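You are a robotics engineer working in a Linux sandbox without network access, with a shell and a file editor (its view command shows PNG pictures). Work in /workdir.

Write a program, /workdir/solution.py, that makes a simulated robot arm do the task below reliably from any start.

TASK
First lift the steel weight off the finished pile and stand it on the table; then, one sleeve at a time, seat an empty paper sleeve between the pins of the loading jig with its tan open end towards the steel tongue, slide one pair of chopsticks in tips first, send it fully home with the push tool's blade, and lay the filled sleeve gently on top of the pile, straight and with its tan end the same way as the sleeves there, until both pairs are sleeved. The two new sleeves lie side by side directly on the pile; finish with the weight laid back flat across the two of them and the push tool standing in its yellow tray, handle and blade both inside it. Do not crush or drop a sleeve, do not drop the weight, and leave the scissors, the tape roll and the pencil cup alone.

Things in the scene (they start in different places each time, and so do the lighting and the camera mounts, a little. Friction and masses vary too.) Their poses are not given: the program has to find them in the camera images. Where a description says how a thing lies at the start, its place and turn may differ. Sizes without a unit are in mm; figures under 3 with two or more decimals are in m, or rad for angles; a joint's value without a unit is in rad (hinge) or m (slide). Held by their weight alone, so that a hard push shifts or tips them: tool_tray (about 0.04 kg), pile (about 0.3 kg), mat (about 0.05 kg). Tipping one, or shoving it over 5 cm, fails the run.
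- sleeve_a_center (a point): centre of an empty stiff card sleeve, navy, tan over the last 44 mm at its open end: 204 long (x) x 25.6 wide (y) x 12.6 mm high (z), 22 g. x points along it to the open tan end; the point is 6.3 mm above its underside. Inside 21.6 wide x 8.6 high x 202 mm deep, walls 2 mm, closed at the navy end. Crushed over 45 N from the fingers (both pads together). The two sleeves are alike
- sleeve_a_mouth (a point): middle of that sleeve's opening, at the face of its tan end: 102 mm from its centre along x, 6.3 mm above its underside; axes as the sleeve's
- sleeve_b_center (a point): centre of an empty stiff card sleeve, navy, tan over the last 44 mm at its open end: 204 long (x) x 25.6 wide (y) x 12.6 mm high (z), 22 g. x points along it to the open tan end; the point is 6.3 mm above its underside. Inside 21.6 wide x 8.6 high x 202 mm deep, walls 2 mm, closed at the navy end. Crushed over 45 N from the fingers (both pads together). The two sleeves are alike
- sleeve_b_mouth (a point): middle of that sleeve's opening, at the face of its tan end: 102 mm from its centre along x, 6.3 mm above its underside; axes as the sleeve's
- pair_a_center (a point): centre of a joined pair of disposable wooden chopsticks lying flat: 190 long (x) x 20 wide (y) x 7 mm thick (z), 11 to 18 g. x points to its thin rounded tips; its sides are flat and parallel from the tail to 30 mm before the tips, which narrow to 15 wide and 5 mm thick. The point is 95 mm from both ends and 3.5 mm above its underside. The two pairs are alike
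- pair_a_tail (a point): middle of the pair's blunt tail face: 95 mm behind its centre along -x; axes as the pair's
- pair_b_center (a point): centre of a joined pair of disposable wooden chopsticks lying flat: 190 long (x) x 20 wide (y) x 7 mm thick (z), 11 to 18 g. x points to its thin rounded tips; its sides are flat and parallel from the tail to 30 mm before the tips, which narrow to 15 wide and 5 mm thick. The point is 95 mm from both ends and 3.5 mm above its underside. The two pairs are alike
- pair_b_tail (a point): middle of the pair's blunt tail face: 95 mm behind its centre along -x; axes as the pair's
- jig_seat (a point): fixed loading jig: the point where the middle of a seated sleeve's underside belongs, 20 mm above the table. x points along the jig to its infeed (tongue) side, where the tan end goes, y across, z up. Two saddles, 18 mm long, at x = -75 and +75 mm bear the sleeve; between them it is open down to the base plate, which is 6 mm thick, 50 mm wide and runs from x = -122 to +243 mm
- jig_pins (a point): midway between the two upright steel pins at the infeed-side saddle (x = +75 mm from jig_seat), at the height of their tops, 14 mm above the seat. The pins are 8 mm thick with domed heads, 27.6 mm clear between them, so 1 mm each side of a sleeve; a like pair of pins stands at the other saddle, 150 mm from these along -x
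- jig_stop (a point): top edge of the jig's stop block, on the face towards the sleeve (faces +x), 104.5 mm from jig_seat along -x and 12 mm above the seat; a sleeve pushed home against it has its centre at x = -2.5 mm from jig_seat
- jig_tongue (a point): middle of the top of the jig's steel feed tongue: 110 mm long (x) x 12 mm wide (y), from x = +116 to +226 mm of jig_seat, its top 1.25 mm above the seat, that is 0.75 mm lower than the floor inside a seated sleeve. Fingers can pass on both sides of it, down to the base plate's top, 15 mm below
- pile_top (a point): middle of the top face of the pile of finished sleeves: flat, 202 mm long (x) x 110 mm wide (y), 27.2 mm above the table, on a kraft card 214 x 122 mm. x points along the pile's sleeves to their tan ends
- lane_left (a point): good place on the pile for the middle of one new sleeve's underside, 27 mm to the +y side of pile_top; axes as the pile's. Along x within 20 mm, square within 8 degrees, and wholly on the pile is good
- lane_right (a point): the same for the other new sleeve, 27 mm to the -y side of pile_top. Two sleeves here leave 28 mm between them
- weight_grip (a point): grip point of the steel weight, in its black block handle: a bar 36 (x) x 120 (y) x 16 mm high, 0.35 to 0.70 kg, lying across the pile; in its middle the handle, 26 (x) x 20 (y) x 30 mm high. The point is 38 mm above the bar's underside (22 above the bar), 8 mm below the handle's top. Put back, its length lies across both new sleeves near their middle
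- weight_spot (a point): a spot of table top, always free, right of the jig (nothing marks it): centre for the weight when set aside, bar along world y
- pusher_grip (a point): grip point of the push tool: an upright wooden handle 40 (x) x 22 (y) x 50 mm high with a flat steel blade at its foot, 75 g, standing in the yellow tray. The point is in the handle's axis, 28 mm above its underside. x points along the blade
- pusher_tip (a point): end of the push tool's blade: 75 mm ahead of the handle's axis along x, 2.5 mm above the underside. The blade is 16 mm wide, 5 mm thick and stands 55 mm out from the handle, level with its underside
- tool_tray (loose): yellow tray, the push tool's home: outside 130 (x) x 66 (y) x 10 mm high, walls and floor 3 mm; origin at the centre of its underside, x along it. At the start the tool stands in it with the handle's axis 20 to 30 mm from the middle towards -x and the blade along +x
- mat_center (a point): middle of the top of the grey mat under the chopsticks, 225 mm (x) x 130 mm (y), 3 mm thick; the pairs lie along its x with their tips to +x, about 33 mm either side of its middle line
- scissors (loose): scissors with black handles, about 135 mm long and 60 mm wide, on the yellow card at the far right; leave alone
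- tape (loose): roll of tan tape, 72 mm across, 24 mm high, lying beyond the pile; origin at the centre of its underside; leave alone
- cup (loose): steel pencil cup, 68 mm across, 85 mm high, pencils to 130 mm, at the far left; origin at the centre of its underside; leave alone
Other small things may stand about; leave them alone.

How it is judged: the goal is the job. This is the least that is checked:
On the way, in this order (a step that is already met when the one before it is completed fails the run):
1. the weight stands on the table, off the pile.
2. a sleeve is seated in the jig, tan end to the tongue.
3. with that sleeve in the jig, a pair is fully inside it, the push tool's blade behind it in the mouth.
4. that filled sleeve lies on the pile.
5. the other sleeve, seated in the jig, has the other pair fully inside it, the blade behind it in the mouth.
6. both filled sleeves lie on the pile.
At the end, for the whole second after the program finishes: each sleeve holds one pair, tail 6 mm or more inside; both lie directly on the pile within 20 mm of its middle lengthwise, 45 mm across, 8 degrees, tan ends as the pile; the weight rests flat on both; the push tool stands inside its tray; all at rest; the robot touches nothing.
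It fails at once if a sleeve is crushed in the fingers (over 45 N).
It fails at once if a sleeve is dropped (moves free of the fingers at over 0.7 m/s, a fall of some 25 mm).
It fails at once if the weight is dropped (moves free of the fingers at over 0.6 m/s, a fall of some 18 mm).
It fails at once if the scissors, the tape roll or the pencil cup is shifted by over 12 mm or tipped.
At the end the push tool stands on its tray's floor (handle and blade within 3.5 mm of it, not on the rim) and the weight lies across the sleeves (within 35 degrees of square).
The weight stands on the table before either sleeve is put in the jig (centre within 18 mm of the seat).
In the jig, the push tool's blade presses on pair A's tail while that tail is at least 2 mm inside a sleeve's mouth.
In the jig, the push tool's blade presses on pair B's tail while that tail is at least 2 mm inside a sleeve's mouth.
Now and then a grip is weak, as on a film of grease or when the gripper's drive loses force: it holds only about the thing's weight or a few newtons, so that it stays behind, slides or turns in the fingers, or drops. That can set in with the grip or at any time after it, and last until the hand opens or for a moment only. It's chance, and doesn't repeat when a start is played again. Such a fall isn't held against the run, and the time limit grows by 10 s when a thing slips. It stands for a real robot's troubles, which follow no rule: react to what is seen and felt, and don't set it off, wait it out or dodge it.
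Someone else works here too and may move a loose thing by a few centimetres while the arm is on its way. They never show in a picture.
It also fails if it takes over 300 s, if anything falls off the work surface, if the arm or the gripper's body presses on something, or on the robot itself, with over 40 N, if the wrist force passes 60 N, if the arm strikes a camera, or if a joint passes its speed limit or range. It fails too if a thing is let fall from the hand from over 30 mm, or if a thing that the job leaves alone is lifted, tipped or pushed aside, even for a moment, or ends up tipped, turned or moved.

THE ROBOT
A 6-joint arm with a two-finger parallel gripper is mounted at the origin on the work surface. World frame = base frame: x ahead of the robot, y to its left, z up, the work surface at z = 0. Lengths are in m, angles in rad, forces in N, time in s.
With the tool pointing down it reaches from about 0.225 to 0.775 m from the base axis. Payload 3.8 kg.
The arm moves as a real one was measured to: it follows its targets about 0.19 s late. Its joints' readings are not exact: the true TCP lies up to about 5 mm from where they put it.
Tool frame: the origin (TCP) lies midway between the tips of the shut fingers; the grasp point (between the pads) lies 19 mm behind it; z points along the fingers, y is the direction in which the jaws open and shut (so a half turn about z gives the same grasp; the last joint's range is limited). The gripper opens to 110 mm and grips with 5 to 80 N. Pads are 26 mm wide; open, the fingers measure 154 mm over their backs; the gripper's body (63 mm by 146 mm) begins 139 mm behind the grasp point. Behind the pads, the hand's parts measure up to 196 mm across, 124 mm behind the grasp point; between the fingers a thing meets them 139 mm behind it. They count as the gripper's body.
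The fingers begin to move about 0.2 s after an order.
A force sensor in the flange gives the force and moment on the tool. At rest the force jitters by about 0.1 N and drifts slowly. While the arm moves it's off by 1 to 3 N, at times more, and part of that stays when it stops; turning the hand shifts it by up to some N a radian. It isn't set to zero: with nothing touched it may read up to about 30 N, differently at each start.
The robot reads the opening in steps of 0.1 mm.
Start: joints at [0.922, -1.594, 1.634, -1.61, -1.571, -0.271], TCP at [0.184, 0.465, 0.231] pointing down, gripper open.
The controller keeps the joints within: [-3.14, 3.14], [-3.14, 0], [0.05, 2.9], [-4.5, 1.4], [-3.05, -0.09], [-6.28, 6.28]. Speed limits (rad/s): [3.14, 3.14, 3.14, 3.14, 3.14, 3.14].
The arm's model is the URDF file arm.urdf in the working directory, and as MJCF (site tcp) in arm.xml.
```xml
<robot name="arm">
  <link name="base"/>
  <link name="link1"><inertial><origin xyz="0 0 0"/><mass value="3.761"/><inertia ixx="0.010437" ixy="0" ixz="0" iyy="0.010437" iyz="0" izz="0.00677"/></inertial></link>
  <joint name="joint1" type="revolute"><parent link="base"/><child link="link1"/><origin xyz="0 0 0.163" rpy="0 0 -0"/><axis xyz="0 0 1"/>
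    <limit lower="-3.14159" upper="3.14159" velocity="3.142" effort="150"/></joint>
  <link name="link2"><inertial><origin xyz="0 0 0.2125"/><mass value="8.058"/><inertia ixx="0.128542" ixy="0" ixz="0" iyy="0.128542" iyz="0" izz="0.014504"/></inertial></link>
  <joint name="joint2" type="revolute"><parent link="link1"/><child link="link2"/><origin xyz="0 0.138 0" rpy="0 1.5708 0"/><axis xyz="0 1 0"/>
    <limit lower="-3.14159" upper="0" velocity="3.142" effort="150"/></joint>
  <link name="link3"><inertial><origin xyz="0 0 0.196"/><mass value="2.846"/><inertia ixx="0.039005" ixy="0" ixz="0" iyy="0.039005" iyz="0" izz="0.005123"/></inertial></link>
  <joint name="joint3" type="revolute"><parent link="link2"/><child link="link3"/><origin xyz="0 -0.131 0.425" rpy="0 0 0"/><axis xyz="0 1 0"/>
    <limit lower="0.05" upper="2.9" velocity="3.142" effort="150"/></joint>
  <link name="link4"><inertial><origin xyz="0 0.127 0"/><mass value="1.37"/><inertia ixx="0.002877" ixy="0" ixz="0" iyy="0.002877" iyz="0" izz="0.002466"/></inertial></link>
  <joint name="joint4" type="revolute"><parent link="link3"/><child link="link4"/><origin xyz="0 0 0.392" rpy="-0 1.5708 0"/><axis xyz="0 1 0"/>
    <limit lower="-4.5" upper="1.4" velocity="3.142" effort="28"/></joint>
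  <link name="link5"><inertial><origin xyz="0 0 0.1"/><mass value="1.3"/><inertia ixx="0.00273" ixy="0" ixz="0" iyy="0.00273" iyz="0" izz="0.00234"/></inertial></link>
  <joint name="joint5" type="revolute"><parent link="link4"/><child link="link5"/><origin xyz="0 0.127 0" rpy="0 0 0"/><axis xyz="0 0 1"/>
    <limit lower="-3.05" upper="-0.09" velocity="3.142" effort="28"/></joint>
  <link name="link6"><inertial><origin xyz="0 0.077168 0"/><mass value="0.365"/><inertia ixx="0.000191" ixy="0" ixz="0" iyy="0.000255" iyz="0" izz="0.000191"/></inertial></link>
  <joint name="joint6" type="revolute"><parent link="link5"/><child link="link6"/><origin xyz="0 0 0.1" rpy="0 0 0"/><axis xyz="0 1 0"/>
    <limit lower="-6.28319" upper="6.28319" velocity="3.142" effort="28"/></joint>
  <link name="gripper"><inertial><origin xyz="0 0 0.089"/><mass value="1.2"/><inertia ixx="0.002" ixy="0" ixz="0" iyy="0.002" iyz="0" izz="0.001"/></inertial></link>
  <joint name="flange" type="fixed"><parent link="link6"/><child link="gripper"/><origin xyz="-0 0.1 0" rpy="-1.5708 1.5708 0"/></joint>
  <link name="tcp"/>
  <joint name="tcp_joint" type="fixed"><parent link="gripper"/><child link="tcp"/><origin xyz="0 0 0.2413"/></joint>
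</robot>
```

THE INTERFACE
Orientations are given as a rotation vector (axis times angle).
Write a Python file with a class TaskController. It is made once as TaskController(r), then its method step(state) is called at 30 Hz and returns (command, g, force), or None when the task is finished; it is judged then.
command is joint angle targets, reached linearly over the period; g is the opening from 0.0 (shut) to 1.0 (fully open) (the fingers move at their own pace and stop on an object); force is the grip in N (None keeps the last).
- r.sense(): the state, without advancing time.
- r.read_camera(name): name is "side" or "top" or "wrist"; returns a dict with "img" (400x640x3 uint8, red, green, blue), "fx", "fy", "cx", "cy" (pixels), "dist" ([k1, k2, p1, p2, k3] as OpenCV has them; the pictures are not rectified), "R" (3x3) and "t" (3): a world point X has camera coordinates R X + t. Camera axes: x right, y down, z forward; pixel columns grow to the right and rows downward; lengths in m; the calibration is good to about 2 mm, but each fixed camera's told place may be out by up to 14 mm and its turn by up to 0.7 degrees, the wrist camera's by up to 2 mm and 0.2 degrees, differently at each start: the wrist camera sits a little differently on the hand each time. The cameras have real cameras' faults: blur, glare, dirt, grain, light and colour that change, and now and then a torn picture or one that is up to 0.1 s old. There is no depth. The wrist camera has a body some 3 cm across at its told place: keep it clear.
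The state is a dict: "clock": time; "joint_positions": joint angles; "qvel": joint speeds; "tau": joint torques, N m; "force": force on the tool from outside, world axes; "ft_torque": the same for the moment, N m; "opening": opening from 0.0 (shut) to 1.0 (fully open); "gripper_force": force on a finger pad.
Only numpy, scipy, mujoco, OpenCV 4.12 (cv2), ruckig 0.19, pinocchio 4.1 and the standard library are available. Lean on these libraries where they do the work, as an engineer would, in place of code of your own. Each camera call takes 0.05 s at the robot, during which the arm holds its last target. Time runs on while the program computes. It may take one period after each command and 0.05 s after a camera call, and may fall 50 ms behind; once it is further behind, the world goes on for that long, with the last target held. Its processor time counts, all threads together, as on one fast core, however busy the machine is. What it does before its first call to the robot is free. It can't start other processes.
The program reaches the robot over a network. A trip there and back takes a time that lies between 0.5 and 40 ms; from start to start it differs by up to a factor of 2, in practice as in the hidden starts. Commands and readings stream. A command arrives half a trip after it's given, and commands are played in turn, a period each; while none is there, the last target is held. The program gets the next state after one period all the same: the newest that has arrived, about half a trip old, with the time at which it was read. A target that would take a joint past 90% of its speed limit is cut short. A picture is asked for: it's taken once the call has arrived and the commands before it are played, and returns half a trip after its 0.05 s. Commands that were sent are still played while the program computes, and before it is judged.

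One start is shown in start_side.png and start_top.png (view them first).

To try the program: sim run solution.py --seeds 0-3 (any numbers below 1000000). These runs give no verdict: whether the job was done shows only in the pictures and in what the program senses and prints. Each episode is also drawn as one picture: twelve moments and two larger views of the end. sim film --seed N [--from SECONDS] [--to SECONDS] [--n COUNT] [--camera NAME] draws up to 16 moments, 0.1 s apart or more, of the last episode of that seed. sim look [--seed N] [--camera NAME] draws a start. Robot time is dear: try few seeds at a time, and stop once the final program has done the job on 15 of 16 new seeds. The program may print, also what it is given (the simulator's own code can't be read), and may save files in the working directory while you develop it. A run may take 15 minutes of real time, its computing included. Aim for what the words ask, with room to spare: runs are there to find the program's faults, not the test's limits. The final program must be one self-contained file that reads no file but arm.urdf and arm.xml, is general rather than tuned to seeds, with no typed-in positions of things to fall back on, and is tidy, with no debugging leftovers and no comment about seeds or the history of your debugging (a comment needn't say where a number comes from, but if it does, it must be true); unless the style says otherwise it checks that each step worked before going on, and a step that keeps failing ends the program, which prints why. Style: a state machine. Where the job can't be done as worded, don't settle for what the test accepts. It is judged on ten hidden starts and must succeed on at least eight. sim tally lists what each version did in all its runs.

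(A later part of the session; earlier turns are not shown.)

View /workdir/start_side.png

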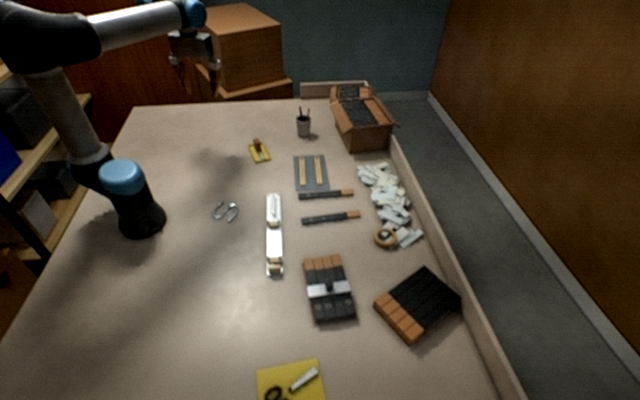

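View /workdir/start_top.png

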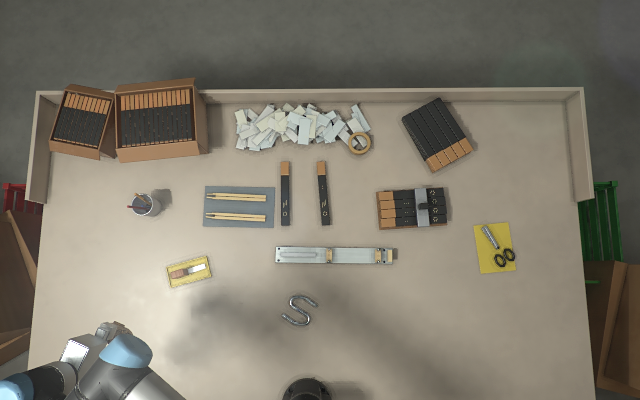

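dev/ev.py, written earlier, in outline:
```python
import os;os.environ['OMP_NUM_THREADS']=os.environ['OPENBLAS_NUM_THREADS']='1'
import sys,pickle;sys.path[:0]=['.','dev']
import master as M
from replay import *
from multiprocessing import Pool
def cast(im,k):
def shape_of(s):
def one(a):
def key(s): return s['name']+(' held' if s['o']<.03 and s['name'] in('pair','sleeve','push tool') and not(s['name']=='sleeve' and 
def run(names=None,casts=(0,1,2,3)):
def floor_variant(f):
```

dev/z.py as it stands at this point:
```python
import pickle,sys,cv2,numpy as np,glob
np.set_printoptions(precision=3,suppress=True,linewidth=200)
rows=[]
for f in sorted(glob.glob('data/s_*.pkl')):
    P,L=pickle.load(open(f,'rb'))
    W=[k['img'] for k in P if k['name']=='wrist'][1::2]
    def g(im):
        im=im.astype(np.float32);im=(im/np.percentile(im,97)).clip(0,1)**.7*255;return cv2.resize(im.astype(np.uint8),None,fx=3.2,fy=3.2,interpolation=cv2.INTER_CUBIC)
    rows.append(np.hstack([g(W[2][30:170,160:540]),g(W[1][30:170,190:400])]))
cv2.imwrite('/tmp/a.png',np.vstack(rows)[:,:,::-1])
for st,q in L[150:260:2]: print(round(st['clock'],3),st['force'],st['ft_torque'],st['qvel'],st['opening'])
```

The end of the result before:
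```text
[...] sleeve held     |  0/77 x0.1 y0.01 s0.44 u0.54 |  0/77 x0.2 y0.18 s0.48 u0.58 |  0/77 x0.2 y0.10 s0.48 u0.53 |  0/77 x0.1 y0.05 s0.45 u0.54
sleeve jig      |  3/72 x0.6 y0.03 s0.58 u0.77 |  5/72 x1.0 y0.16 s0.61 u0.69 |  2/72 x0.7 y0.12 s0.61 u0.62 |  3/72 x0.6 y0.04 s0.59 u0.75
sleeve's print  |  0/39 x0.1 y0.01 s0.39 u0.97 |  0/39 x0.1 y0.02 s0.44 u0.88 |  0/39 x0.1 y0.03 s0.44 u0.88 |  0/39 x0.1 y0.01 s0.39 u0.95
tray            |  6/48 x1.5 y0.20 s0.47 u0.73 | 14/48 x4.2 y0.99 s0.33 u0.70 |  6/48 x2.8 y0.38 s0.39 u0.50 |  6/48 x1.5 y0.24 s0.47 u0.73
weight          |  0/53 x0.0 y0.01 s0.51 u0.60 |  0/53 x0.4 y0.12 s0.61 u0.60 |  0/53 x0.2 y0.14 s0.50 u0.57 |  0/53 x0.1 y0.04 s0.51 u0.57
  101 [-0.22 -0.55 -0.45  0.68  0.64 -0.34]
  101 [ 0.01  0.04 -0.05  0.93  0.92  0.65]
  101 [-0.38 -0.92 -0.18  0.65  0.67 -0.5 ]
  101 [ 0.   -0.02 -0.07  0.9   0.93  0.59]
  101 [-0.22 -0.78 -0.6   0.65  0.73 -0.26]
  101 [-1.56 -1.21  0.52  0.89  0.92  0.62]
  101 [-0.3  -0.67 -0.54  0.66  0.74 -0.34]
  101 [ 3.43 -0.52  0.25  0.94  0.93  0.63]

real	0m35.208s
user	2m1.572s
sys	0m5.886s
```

```bash
cd /workdir && cat > dev/ev2.py <<'P'
from ev import *
M.shadow_free=floor_variant(float(sys.argv[1]))
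names=sys.argv[2].split(',')
idx,R=run(names)
out=[]
for k in R:
  for i,r in zip(idx,R[k]):
    if abs(r[0])>3 or abs(r[1])>1 or abs(r[2])>1:
        s=S[i];print(k,s['seed'],'%.0f'%s['t'],s['state'],key(s),r.round(2),fmt(between(level(s['hand']),s['T'])))
        d=dict(s['pic']);d['image']=cast(d['image'],k);p=mk(d);sh=shape_of(s)
        im=d['image'];im=((im/max(np.percentile(im[:280],97),1)).clip(0,1)**.8*255).astype(np.uint8)[:,:,::-1];sc=2
        cur=cv2.resize(im,None,fx=sc,fy=sc,interpolation=cv2.INTER_CUBIC)
        for T,c in ((s['T'],(255,0,0)),(s['T']@pose(r[0]*MM,r[1]*MM,0,r[2]*DEG),(0,0,255))):
            for u in p.project(apply(T,p.outline(sh,T))): cv2.circle(cur,tuple(np.round(((u+.5)*sc-.5)*16).astype(int)),10,c,-1,cv2.LINE_AA,4)
        cur=cur[40:570,530:750].copy();cv2.putText(cur,'%d %d %.0f'%(k,s['seed'],s['t']),(5,15),0,.5,(255,0,0),1);out.append(cur)
out=out[:27]
while len(out)%9: out.append(out[0]*0)
cv2.imwrite('/tmp/a.png',np.vstack([np.hstack(out[i:i+9]) for i in range(0,len(out),9)]))
P
PYTHONPATH=dev python3 dev/ev2.py .5 pair
```

View /tmp/a.png

```text
Traceback (most recent call last):
  File "/workdir/dev/ev2.py", line 1, in <module>
    from ev import *
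  File "/workdir/dev/ev.py", line 3, in <module>
    import master as M
  File "/workdir/dev/master.py", line 10, in <module>
    import cv2
ModuleNotFoundError: No module named 'cv2'
```

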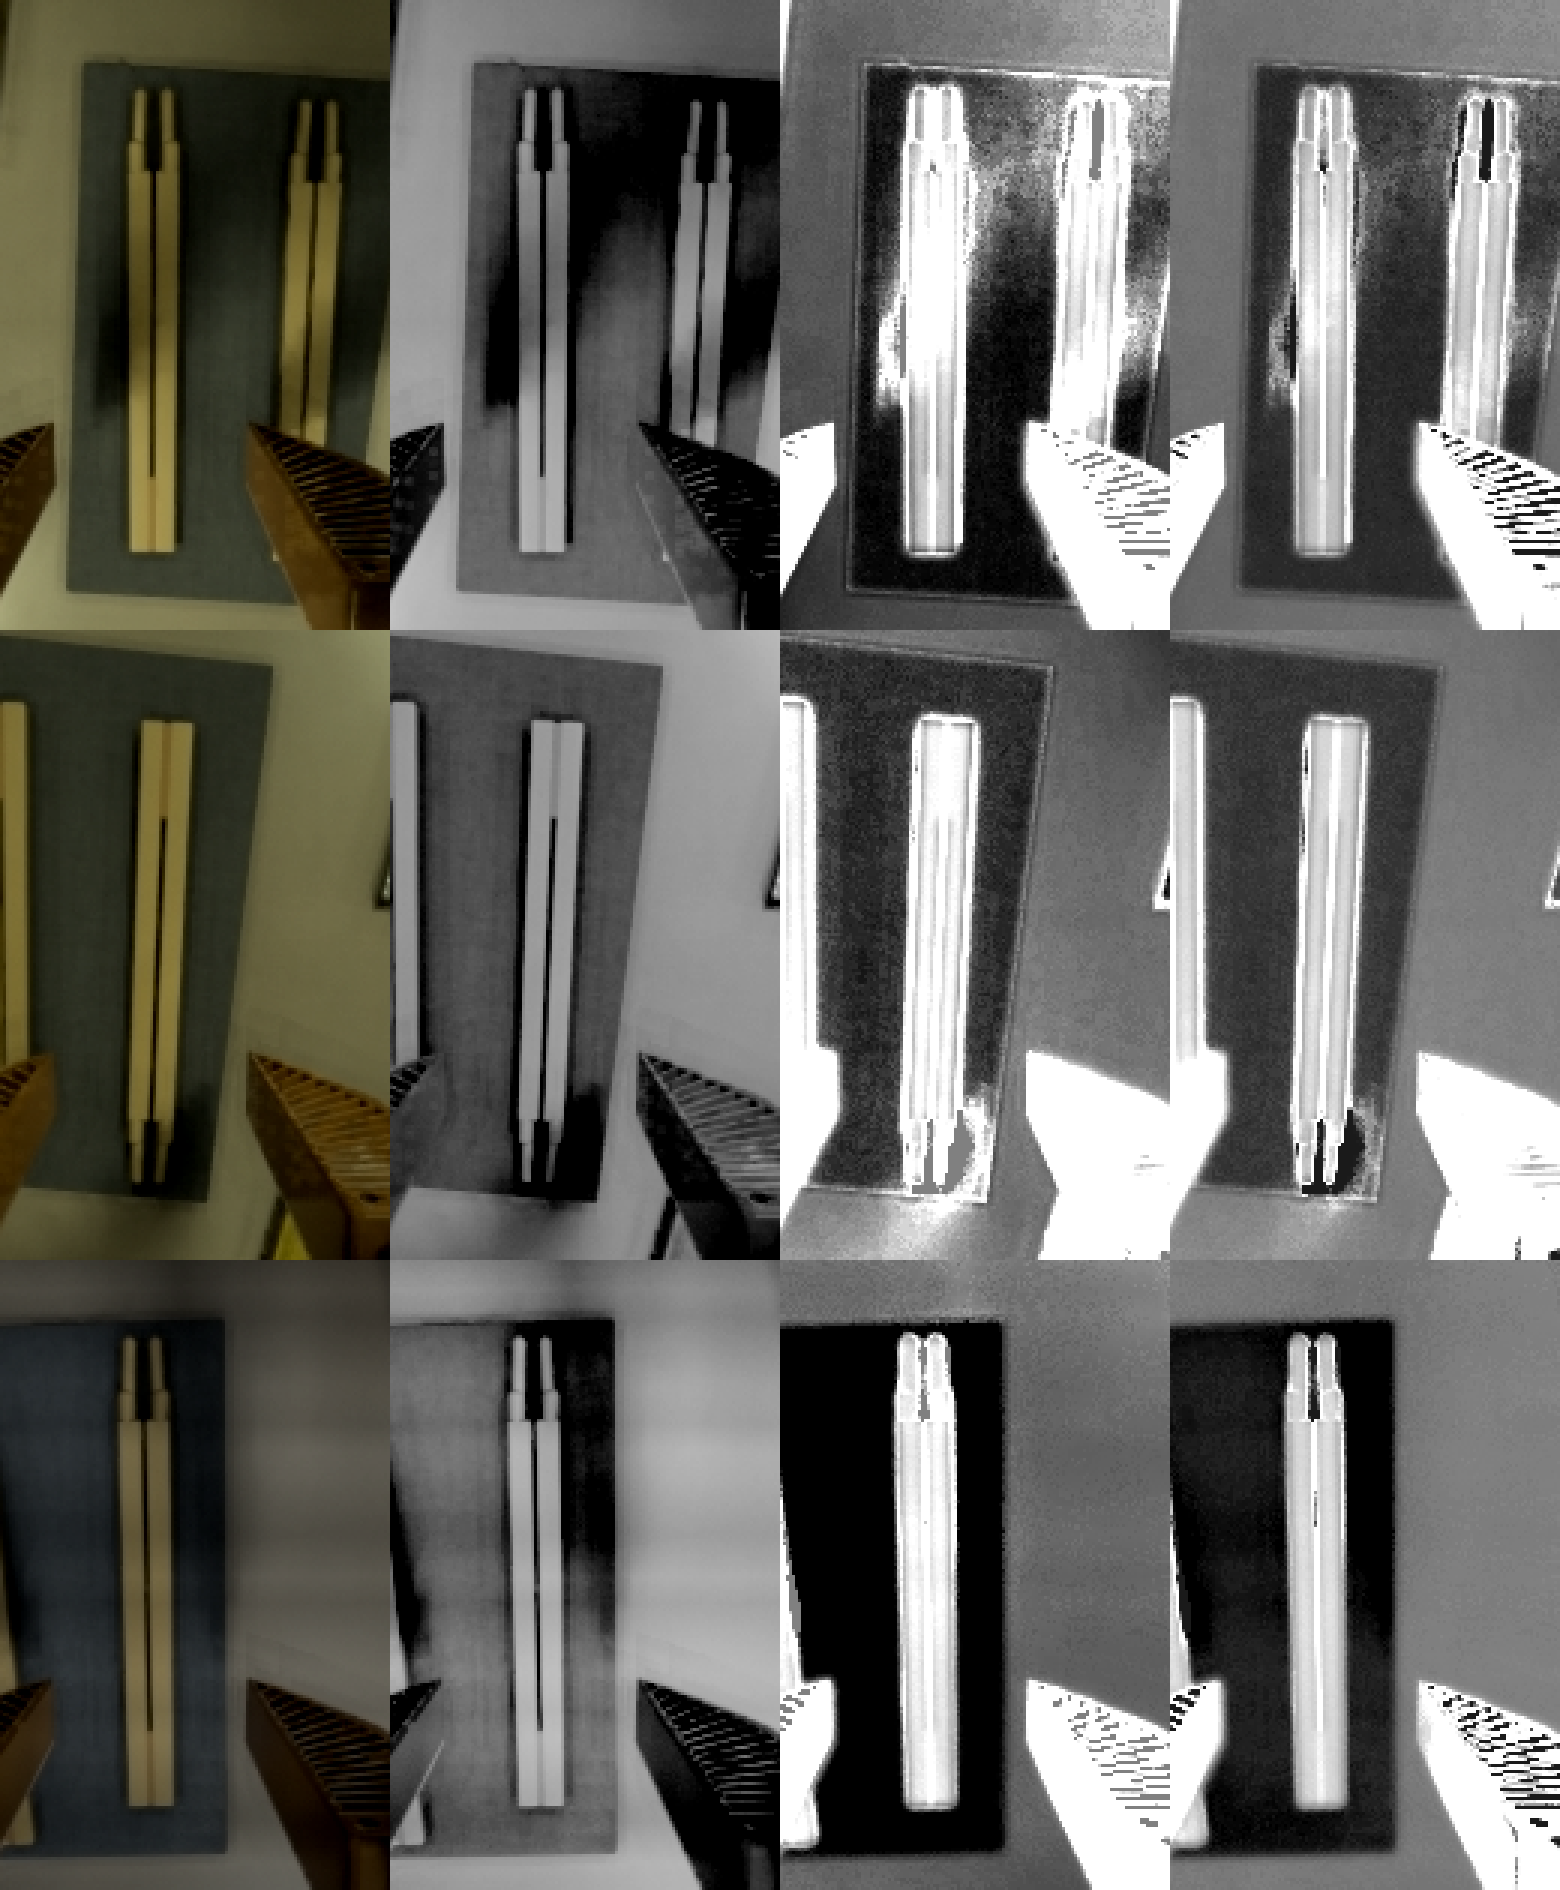

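```bash
cd /workdir && python3 dev/ev2.py .5 pair
```

View /tmp/a.png

```text
pair            |  0/28 x0.3 y0.06 s0.83 u0.93 m0.48 |  0/28 x1.0 y0.36 s0.79 u0.84 m0.35 |  0/28 x0.5 y0.14 s0.87 u0.94 m0.45 |  0/28 x0.6 y0.09 s0.80 u0.93 m0.33
pair held       |  5/49 x1.2 y0.06 s0.71 u0.78 |  5/49 x1.6 y0.61 s0.71 u0.81 |  5/49 x1.5 y0.34 s0.75 u0.73 |  5/49 x1.2 y0.10 s0.71 u0.78
pair jig        |  0/25 x0.5 y0.08 s0.41 u0.73 |  0/25 x1.0 y0.40 s0.51 u0.75 |  3/25 x3.1 y0.39 s0.30 u0.68 |  0/25 x0.5 y0.15 s0.55 u0.75
  101 [-0.09 -0.16  0.    0.68  0.8  -0.14]
  101 [ 0.02  0.04 -0.05  0.87  0.92  0.47]
  101 [-0.25 -0.69  0.23  0.67  0.7  -0.41]
  101 [ 0.   -0.03 -0.07  0.83  0.93  0.41]
  101 [-0.16 -0.42 -0.04  0.65  0.69 -0.28]
  101 [-1.55 -1.21  0.52  0.81  0.93  0.38]
  101 [-0.08 -0.23 -0.05  0.69  0.75 -0.27]
  101 [ 0.87 -0.55  0.25  0.87  0.95  0.45]
0 11 135 INSERT_PAIR pair held [-5.71  0.04 -0.04  0.81  1.     nan] [-13.0 1.0 -0.8 | 179.86]
0 12 132 INSERT_PAIR pair held [ 0.22  3.07 -2.39  0.84  1.     nan] [-7.5 3.1 -0.8 | -177.46]
0 13 136 INSERT_PAIR pair held [-6.02 -0.05  0.08  0.88  1.     nan] [-13.0 1.2 -0.8 | 179.94]
0 4 56 INSERT_PAIR pair held [-3.54  0.03 -0.06  0.8   1.     nan] [-10.4 0.0 -0.8 | 179.64]
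0 9 61 INSERT_PAIR pair held [-6.1   0.   -0.02  0.86  1.     nan] [-13.1 1.1 -0.8 | -180.00]
1 11 135 INSERT_PAIR pair held [-5.75  0.38 -0.22  0.8   0.98   nan] [-13.0 1.0 -0.8 | 179.86]
1 12 132 INSERT_PAIR pair held [ 0.16  3.16 -2.4   0.71  0.96   nan] [-7.5 3.1 -0.8 | -177.46]
1 13 136 INSERT_PAIR pair held [-5.84 -0.14  0.17  0.9   1.     nan] [-13.0 1.2 -0.8 | 179.94]
1 4 56 INSERT_PAIR pair held [-3.63 -0.52  0.32  0.81  0.93   nan] [-10.4 0.0 -0.8 | 179.64]
1 9 61 INSERT_PAIR pair held [-6.06  0.16 -0.07  0.89  0.98   nan] [-13.1 1.1 -0.8 | -180.00]
2 11 135 INSERT_PAIR pair held [-5.69 -0.02 -0.02  0.89  1.     nan] [-13.0 1.0 -0.8 | 179.86]
2 12 132 INSERT_PAIR pair held [ 0.09  3.08 -2.37  0.81  1.     nan] [-7.5 3.1 -0.8 | -177.46]
2 13 136 INSERT_PAIR pair held [-6.09 -0.04  0.08  0.9   1.     nan] [-13.0 1.2 -0.8 | 179.94]
2 13 145 INSERT_PAIR pair jig [-4.24 10.91 -0.92  0.34  0.68   nan] [-6.8 1.5 -27.0 | -179.63]
2 4 56 INSERT_PAIR pair held [-3.63 -0.07  0.05  0.85  1.     nan] [-10.4 0.0 -0.8 | 179.64]
2 5 69 INSERT_PAIR pair jig [-4.06 -0.46 -1.89  0.47  0.84   nan] [-7.4 0.0 -27.0 | -179.62]
2 5 257 INSERT_PAIR pair jig [ -4.09 -10.24   0.22   0.48   0.71    nan] [-7.6 0.2 -27.0 | -179.93]
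2 9 61 INSERT_PAIR pair held [-6.26  0.06 -0.04  0.88  1.     nan] [-13.1 1.1 -0.8 | -180.00]
3 11 135 INSERT_PAIR pair held [-5.75  0.04 -0.02  0.81  1.     nan] [-13.0 1.0 -0.8 | 179.86]
3 12 132 INSERT_PAIR pair held [ 0.47  3.1  -2.42  0.84  1.     nan] [-7.5 3.1 -0.8 | -177.46]
3 13 136 INSERT_PAIR pair held [-6.1  -0.04  0.09  0.86  1.     nan] [-13.0 1.2 -0.8 | 179.94]
3 4 56 INSERT_PAIR pair held [-3.58  0.08 -0.09  0.8   1.     nan] [-10.4 0.0 -0.8 | 179.64]
3 9 61 INSERT_PAIR pair held [-6.12  0.01 -0.03  0.86  1.     nan] [-13.1 1.1 -0.8 | -180.00]
```

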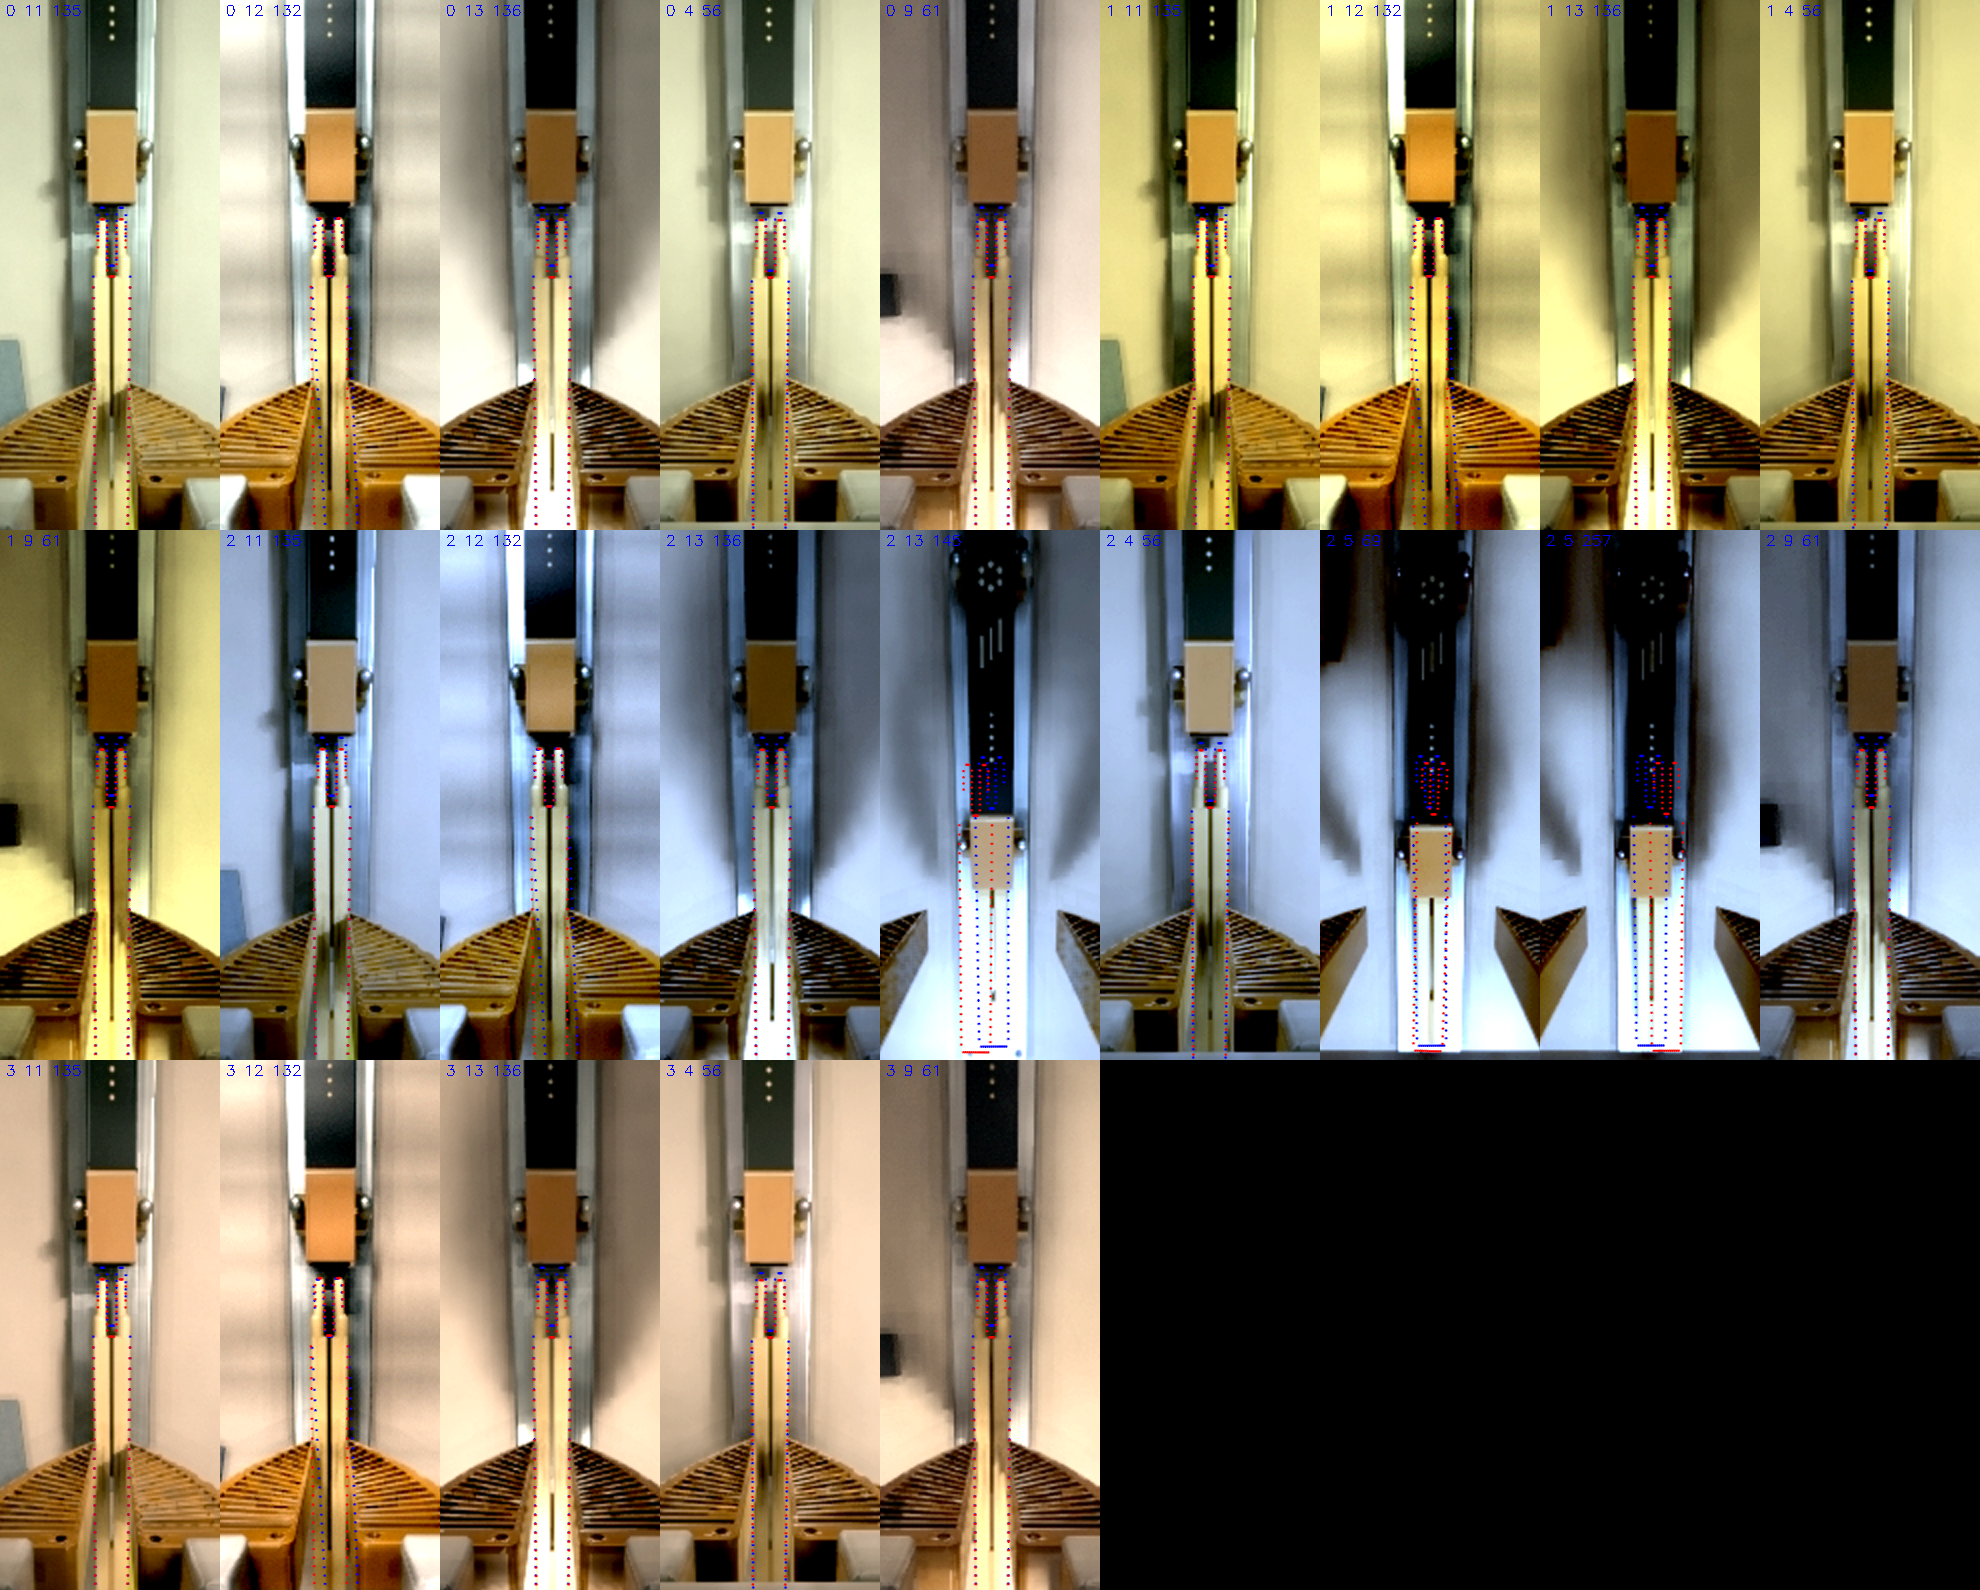

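```bash
cd /workdir && cat > dev/ev3.py <<'P'
from ev import *
M.shadow_free=floor_variant(.5)
box,WOOD,DARK=M.box,M.WOOD,M.DARK
def P(W,*extra):
  return M.Shape("pair",
             box(-95, 65, -10, 10, 7, 3.5, W, "yY", step=6)
             + box(-95, 65, -10, 10, 7, 3.5, W, "x", step=3),
             box(77, 95, -7.5, 7.5, 3.5, 3.5, W, "yY", step=4),
             box(77, 95, 4, 6, 3.5, 3.5, W, "X", step=1)
             + box(77, 95, -6, -4, 3.5, 3.5, W, "X", step=1),
             box(65, 95, -2.5, 2.5, 4, 4, np.negative(W), "yY", step=4)
             + box(65, 95, -1.5, 1.5, 7, 7, np.negative(W), "x", step=1),*extra,
             solid=[(-95, 95, -10, 10, 0, 7)])
for n,sh in (('slit',P(WOOD,box(-55,65,-1,1,7,7,DARK,'yY',step=10))),('slit fine',P(WOOD,box(-55,65,-1,1,7,7,(-3,0,0),'yY',step=6))),('bright',P((1.3,5,0),box(-55,65,-1,1,7,7,DARK,'yY',step=10)))):
    print(n);M.PAIR=sh;run(['pair'])
P
python3 dev/ev3.py; python3 dev/ev2.py .5 "sleeve,push tool,jig" | grep -v 101
```

View /tmp/a.png

```text
slit
pair            |  0/28 x0.3 y0.07 s0.80 u0.93 m0.36 |  0/28 x1.0 y0.28 s0.78 u0.88 m0.29 |  0/28 x0.5 y0.15 s0.86 u0.95 m0.39 |  0/28 x0.7 y0.08 s0.77 u0.95 m0.38
pair held       |  8/49 x1.1 y0.49 s0.62 u0.81 |  9/49 x2.6 y0.73 s0.59 u0.83 |  9/49 x1.5 y0.78 s0.67 u0.90 |  8/49 x1.2 y0.47 s0.63 u0.85
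pair jig        |  1/25 x0.8 y0.34 s0.37 u0.70 |  1/25 x1.4 y0.30 s0.46 u0.68 |  5/25 x2.8 y0.44 s0.29 u0.68 |  1/25 x0.8 y0.42 s0.48 u0.71
  101 [-0.2  -1.32 -1.9   0.61  0.63 -0.44]
  101 [ 0.03 -0.06 -0.01  0.87  0.94  0.62]
  101 [ 0.06 -2.15 -2.24  0.61  0.78 -0.32]
  101 [ 0.   -0.13 -0.06  0.81  0.95  0.54]
  101 [ 0.05 -1.86 -2.57  0.61  0.75 -0.32]
  101 [-1.54 -1.31  0.54  0.8   0.95  0.55]
  101 [ 0.01 -1.8  -2.51  0.61  0.75 -0.3 ]
  101 [ 0.88 -0.65  0.27  0.85  0.96  0.62]
slit fine
pair            |  0/28 x0.3 y0.09 s0.81 u0.94 m0.32 |  0/28 x1.0 y0.26 s0.82 u0.90 m0.26 |  0/28 x0.5 y0.15 s0.86 u0.96 m0.35 |  0/28 x0.7 y0.10 s0.78 u0.96 m0.37
pair held       |  9/49 x2.4 y0.79 s0.54 u0.88 | 10/49 x2.5 y0.87 s0.54 u0.87 |  9/49 x1.5 y0.84 s0.61 u0.87 | 10/49 x2.4 y0.79 s0.55 u0.84
pair jig        |  3/25 x3.3 y0.47 s0.37 u0.69 |  1/25 x1.3 y0.46 s0.45 u0.71 |  5/25 x6.9 y0.54 s0.31 u0.64 |  1/25 x0.5 y0.54 s0.47 u0.70
  101 [-0.1  -1.77 -2.62  0.65  0.72 -0.36]
  101 [ 0.03 -0.1   0.01  0.89  0.94  0.46]
  101 [ 0.06 -2.16 -2.26  0.65  0.81 -0.29]
  101 [ 0.   -0.19 -0.05  0.84  0.96  0.38]
  101 [ 0.04 -1.83 -2.61  0.66  0.76 -0.29]
  101 [-1.54 -1.35  0.55  0.83  0.97  0.42]
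  101 [ 0.06 -1.8  -2.53  0.66  0.79 -0.25]
  101 [ 0.88 -0.7   0.29  0.88  0.97  0.46]
bright
pair            |  0/28 x0.7 y0.12 s0.84 u0.90 m0.44 |  0/28 x0.4 y0.27 s0.83 u0.95 m0.30 |  0/28 x0.9 y0.15 s0.88 u0.94 m0.39 |  0/28 x0.7 y0.16 s0.82 u0.90 m0.37
pair held       |  9/49 x1.3 y0.78 s0.68 u0.92 |  8/49 x1.7 y0.76 s0.63 u0.88 |  9/49 x2.3 y0.85 s0.68 u0.92 |  9/49 x1.4 y0.77 s0.68 u0.92
pair jig        |  3/25 x3.3 y0.50 s0.32 u0.70 |  1/25 x1.3 y0.34 s0.42 u0.69 |  5/25 x5.2 y0.85 s0.24 u0.56 |  1/25 x1.2 y0.58 s0.47 u0.70
  101 [-0.01 -1.81 -2.6   0.66  0.74 -0.34]
  101 [-0.   -0.   -0.01  0.93  0.97  0.49]
  101 [ 0.15 -2.17 -2.27  0.66  0.78 -0.33]
  101 [-0.01 -0.08 -0.07  0.88  1.    0.44]
  101 [ 0.31 -1.88 -2.59  0.66  0.77 -0.42]
  101 [-1.59 -1.28  0.53  0.88  1.    0.46]
  101 [ 0.11 -1.81 -2.52  0.65  0.78 -0.37]
  101 [ 0.83 -0.62  0.28  0.92  0.98  0.49]
jig             |  0/39 x0.1 y0.07 s0.63 u0.71 |  1/39 x0.4 y0.28 s0.66 u0.72 |  2/39 x0.2 y0.55 s0.50 u0.58 |  0/39 x0.2 y0.12 s0.67 u0.71
push tool       |  0/58 x0.3 y0.22 s0.62 u0.87 |  2/58 x0.4 y0.38 s0.72 u0.80 |  2/58 x0.3 y0.28 s0.65 u0.81 |  0/58 x0.3 y0.28 s0.63 u0.84
push tool held  |  2/28 x0.4 y0.47 s0.50 u0.83 |  5/28 x0.4 y1.47 s0.60 u0.80 |  5/28 x0.6 y1.32 s0.53 u0.77 |  2/28 x0.4 y0.71 s0.50 u0.82
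sleeve          |  1/33 x0.4 y0.04 s0.63 u0.76 |  2/33 x0.6 y0.22 s0.69 u0.72 |  2/33 x0.6 y0.53 s0.69 u0.71 |  2/33 x0.4 y0.05 s0.63 u0.71
sleeve held     |  0/77 x0.1 y0.01 s0.45 u0.54 |  0/77 x0.2 y0.18 s0.48 u0.58 |  0/77 x0.2 y0.10 s0.48 u0.53 |  0/77 x0.1 y0.05 s0.45 u0.54
sleeve jig      |  3/72 x0.5 y0.03 s0.58 u0.74 |  5/72 x1.0 y0.16 s0.65 u0.70 |  3/72 x0.9 y0.13 s0.61 u0.68 |  3/72 x0.6 y0.04 s0.59 u0.75
0 2 54 INSERT_PAIR sleeve jig [-3.52 -0.03  0.16  0.85  0.87   nan] [-209.0 1.2 -11.1 | -0.33]
0 2 68 INSERT_PAIR sleeve jig [-4.04  0.07 -0.22  0.81  0.89   nan] [-212.0 0.9 -11.0 | -0.37]
0 3 135 PICK_SLEEVE sleeve [ 4.93 -0.05 -0.05  0.81  0.79   nan] [-39.5 0.5 -32.6 | 0.10]
0 5 78 PICK_TOOL push tool held [ 0.13 -1.12  0.95  0.95  0.91   nan] [3.0 -0.8 -12.0 | 178.94]
0 5 185 PICK_TOOL push tool held [ 0.06 -1.19  1.05  0.94  0.95   nan] [2.9 -0.8 -12.0 | 178.89]
0 8 46 PICK_SLEEVE sleeve jig [ 6.52  0.01 -0.06  0.8   0.83   nan] [-36.9 -0.4 -32.6 | 0.03]
1 12 106 PICK_SLEEVE sleeve [ 1.52  1.15 -0.82  0.86  0.77   nan] [-37.6 1.7 -32.7 | 1.41]
1 2 54 INSERT_PAIR sleeve jig [-3.64  0.02  0.15  0.85  0.89   nan] [-209.0 1.2 -11.1 | -0.33]
1 2 68 INSERT_PAIR sleeve jig [-3.63  0.11 -0.1   0.82  0.86   nan] [-212.0 0.9 -11.0 | -0.37]
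1 2 243 PICK_TOOL push tool held [-0.02 -3.45  3.25  0.9   0.91   nan] [3.7 -0.8 -12.0 | 178.92]
1 3 117 RETURN_TOOL push tool [-2.11 -0.09 -1.95  0.93  0.8    nan] [4.6 -0.1 -70.0 | -179.63]
1 3 135 PICK_SLEEVE sleeve [ 4.85 -0.12 -0.01  0.86  0.79   nan] [-39.5 0.5 -32.6 | 0.10]
1 3 197 RETURN_TOOL push tool [-2.49 -0.04 -2.23  0.93  0.82   nan] [4.3 -0.1 -70.0 | -179.56]
1 4 72 PICK_TOOL push tool held [-1.02  1.17 -1.16  0.93  0.89   nan] [3.2 -0.7 -24.0 | 179.30]
1 4 122 SEAT_SLEEVE sleeve jig [ 3.84 -0.03 -0.03  0.95  0.96   nan] [-4.1 -0.1 -33.9 | 0.18]
1 4 159 PICK_TOOL push tool held [ 0.25  1.22 -1.19  0.95  0.93   nan] [3.2 -0.6 -24.0 | 179.44]
1 5 120 PICK_TOOL push tool held [-0.48 -2.17  2.    0.86  0.89   nan] [3.3 -1.8 -12.0 | 178.00]
1 5 185 PICK_TOOL push tool held [-0.38 -2.06  2.04  0.81  0.93   nan] [2.9 -0.8 -12.0 | 178.89]
1 5 295 PICK_SLEEVE sleeve jig [ 0.32 -1.05  0.74  0.9   0.75   nan] [-34.3 0.2 -32.7 | -0.17]
1 8 46 PICK_SLEEVE sleeve jig [ 6.55 -0.01  0.02  0.87  0.83   nan] [-36.9 -0.4 -32.6 | 0.03]
1 9 31 MEASURE_JIG jig [ 0.01  1.35 -0.25  0.76  0.86   nan] [-160.8 -1.2 -51.0 | 0.22]
2 12 69 PICK_TOOL push tool held [ 7.77 -0.54  0.67  0.88  0.84   nan] [2.8 -1.7 -12.0 | 178.53]
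2 12 106 PICK_SLEEVE sleeve [ 1.54  1.1  -0.87  0.87  0.76   nan] [-37.6 1.7 -32.7 | 1.41]
2 2 22 MEASURE_JIG jig [-0.21 -1.2  -0.5   0.67  0.76   nan] [-23.6 11.4 -51.0 | 0.47]
2 2 54 INSERT_PAIR sleeve jig [-3.69 -0.03  0.2   0.86  0.93   nan] [-209.0 1.2 -11.1 | -0.33]
2 2 68 INSERT_PAIR sleeve jig [-3.67  0.04  0.02  0.82  0.86   nan] [-212.0 0.9 -11.0 | -0.37]
2 3 135 PICK_SLEEVE sleeve [ 4.93 -0.11  0.03  0.85  0.82   nan] [-39.5 0.5 -32.6 | 0.10]
2 3 197 RETURN_TOOL push tool [-2.38  0.03 -2.26  0.92  0.81   nan] [4.3 -0.1 -70.0 | -179.56]
2 5 78 PICK_TOOL push tool held [-0.16 -1.14  1.01  0.95  0.84   nan] [3.0 -0.8 -12.0 | 178.94]
2 5 120 PICK_TOOL push tool held [-0.21 -2.4   2.17  0.93  0.93   nan] [3.3 -1.8 -12.0 | 178.00]
2 5 185 PICK_TOOL push tool held [-0.16 -1.74  1.62  0.93  0.95   nan] [2.9 -0.8 -12.0 | 178.89]
2 5 271 PICK_TOOL push tool held [-0.19 -2.1   1.98  0.91  0.91   nan] [3.6 -2.3 -12.0 | 177.43]
2 7 229 PICK_TOOL push tool [-0.27  0.86 -1.01  0.98  0.91   nan] [-30.6 -0.2 -70.0 | -179.79]
2 8 46 PICK_SLEEVE sleeve jig [ 6.59 -0.    0.01  0.86  0.83   nan] [-36.9 -0.4 -32.6 | 0.03]
2 9 31 MEASURE_JIG jig [ 0.14  2.38 -0.51  0.5   0.58   nan] [-160.8 -1.2 -51.0 | 0.22]
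3 11 31 PICK_SLEEVE sleeve [0.91 1.67 0.57 0.85 0.71  nan] [-37.4 3.4 -32.6 | 0.72]
3 2 54 INSERT_PAIR sleeve jig [-3.54 -0.03  0.18  0.85  0.91   nan] [-209.0 1.2 -11.1 | -0.33]
3 2 68 INSERT_PAIR sleeve jig [-4.04  0.07 -0.21  0.81  0.89   nan] [-212.0 0.9 -11.0 | -0.37]
3 3 135 PICK_SLEEVE sleeve [ 4.93 -0.05 -0.04  0.81  0.8    nan] [-39.5 0.5 -32.6 | 0.10]
3 5 120 PICK_TOOL push tool held [ 0.24 -2.14  1.93  0.94  0.95   nan] [3.3 -1.8 -12.0 | 178.00]
3 5 185 PICK_TOOL push tool held [ 0.07 -1.14  1.01  0.94  0.95   nan] [2.9 -0.8 -12.0 | 178.89]
3 8 46 PICK_SLEEVE sleeve jig [ 6.51  0.01 -0.06  0.81  0.83   nan] [-36.9 -0.4 -32.6 | 0.03]
```

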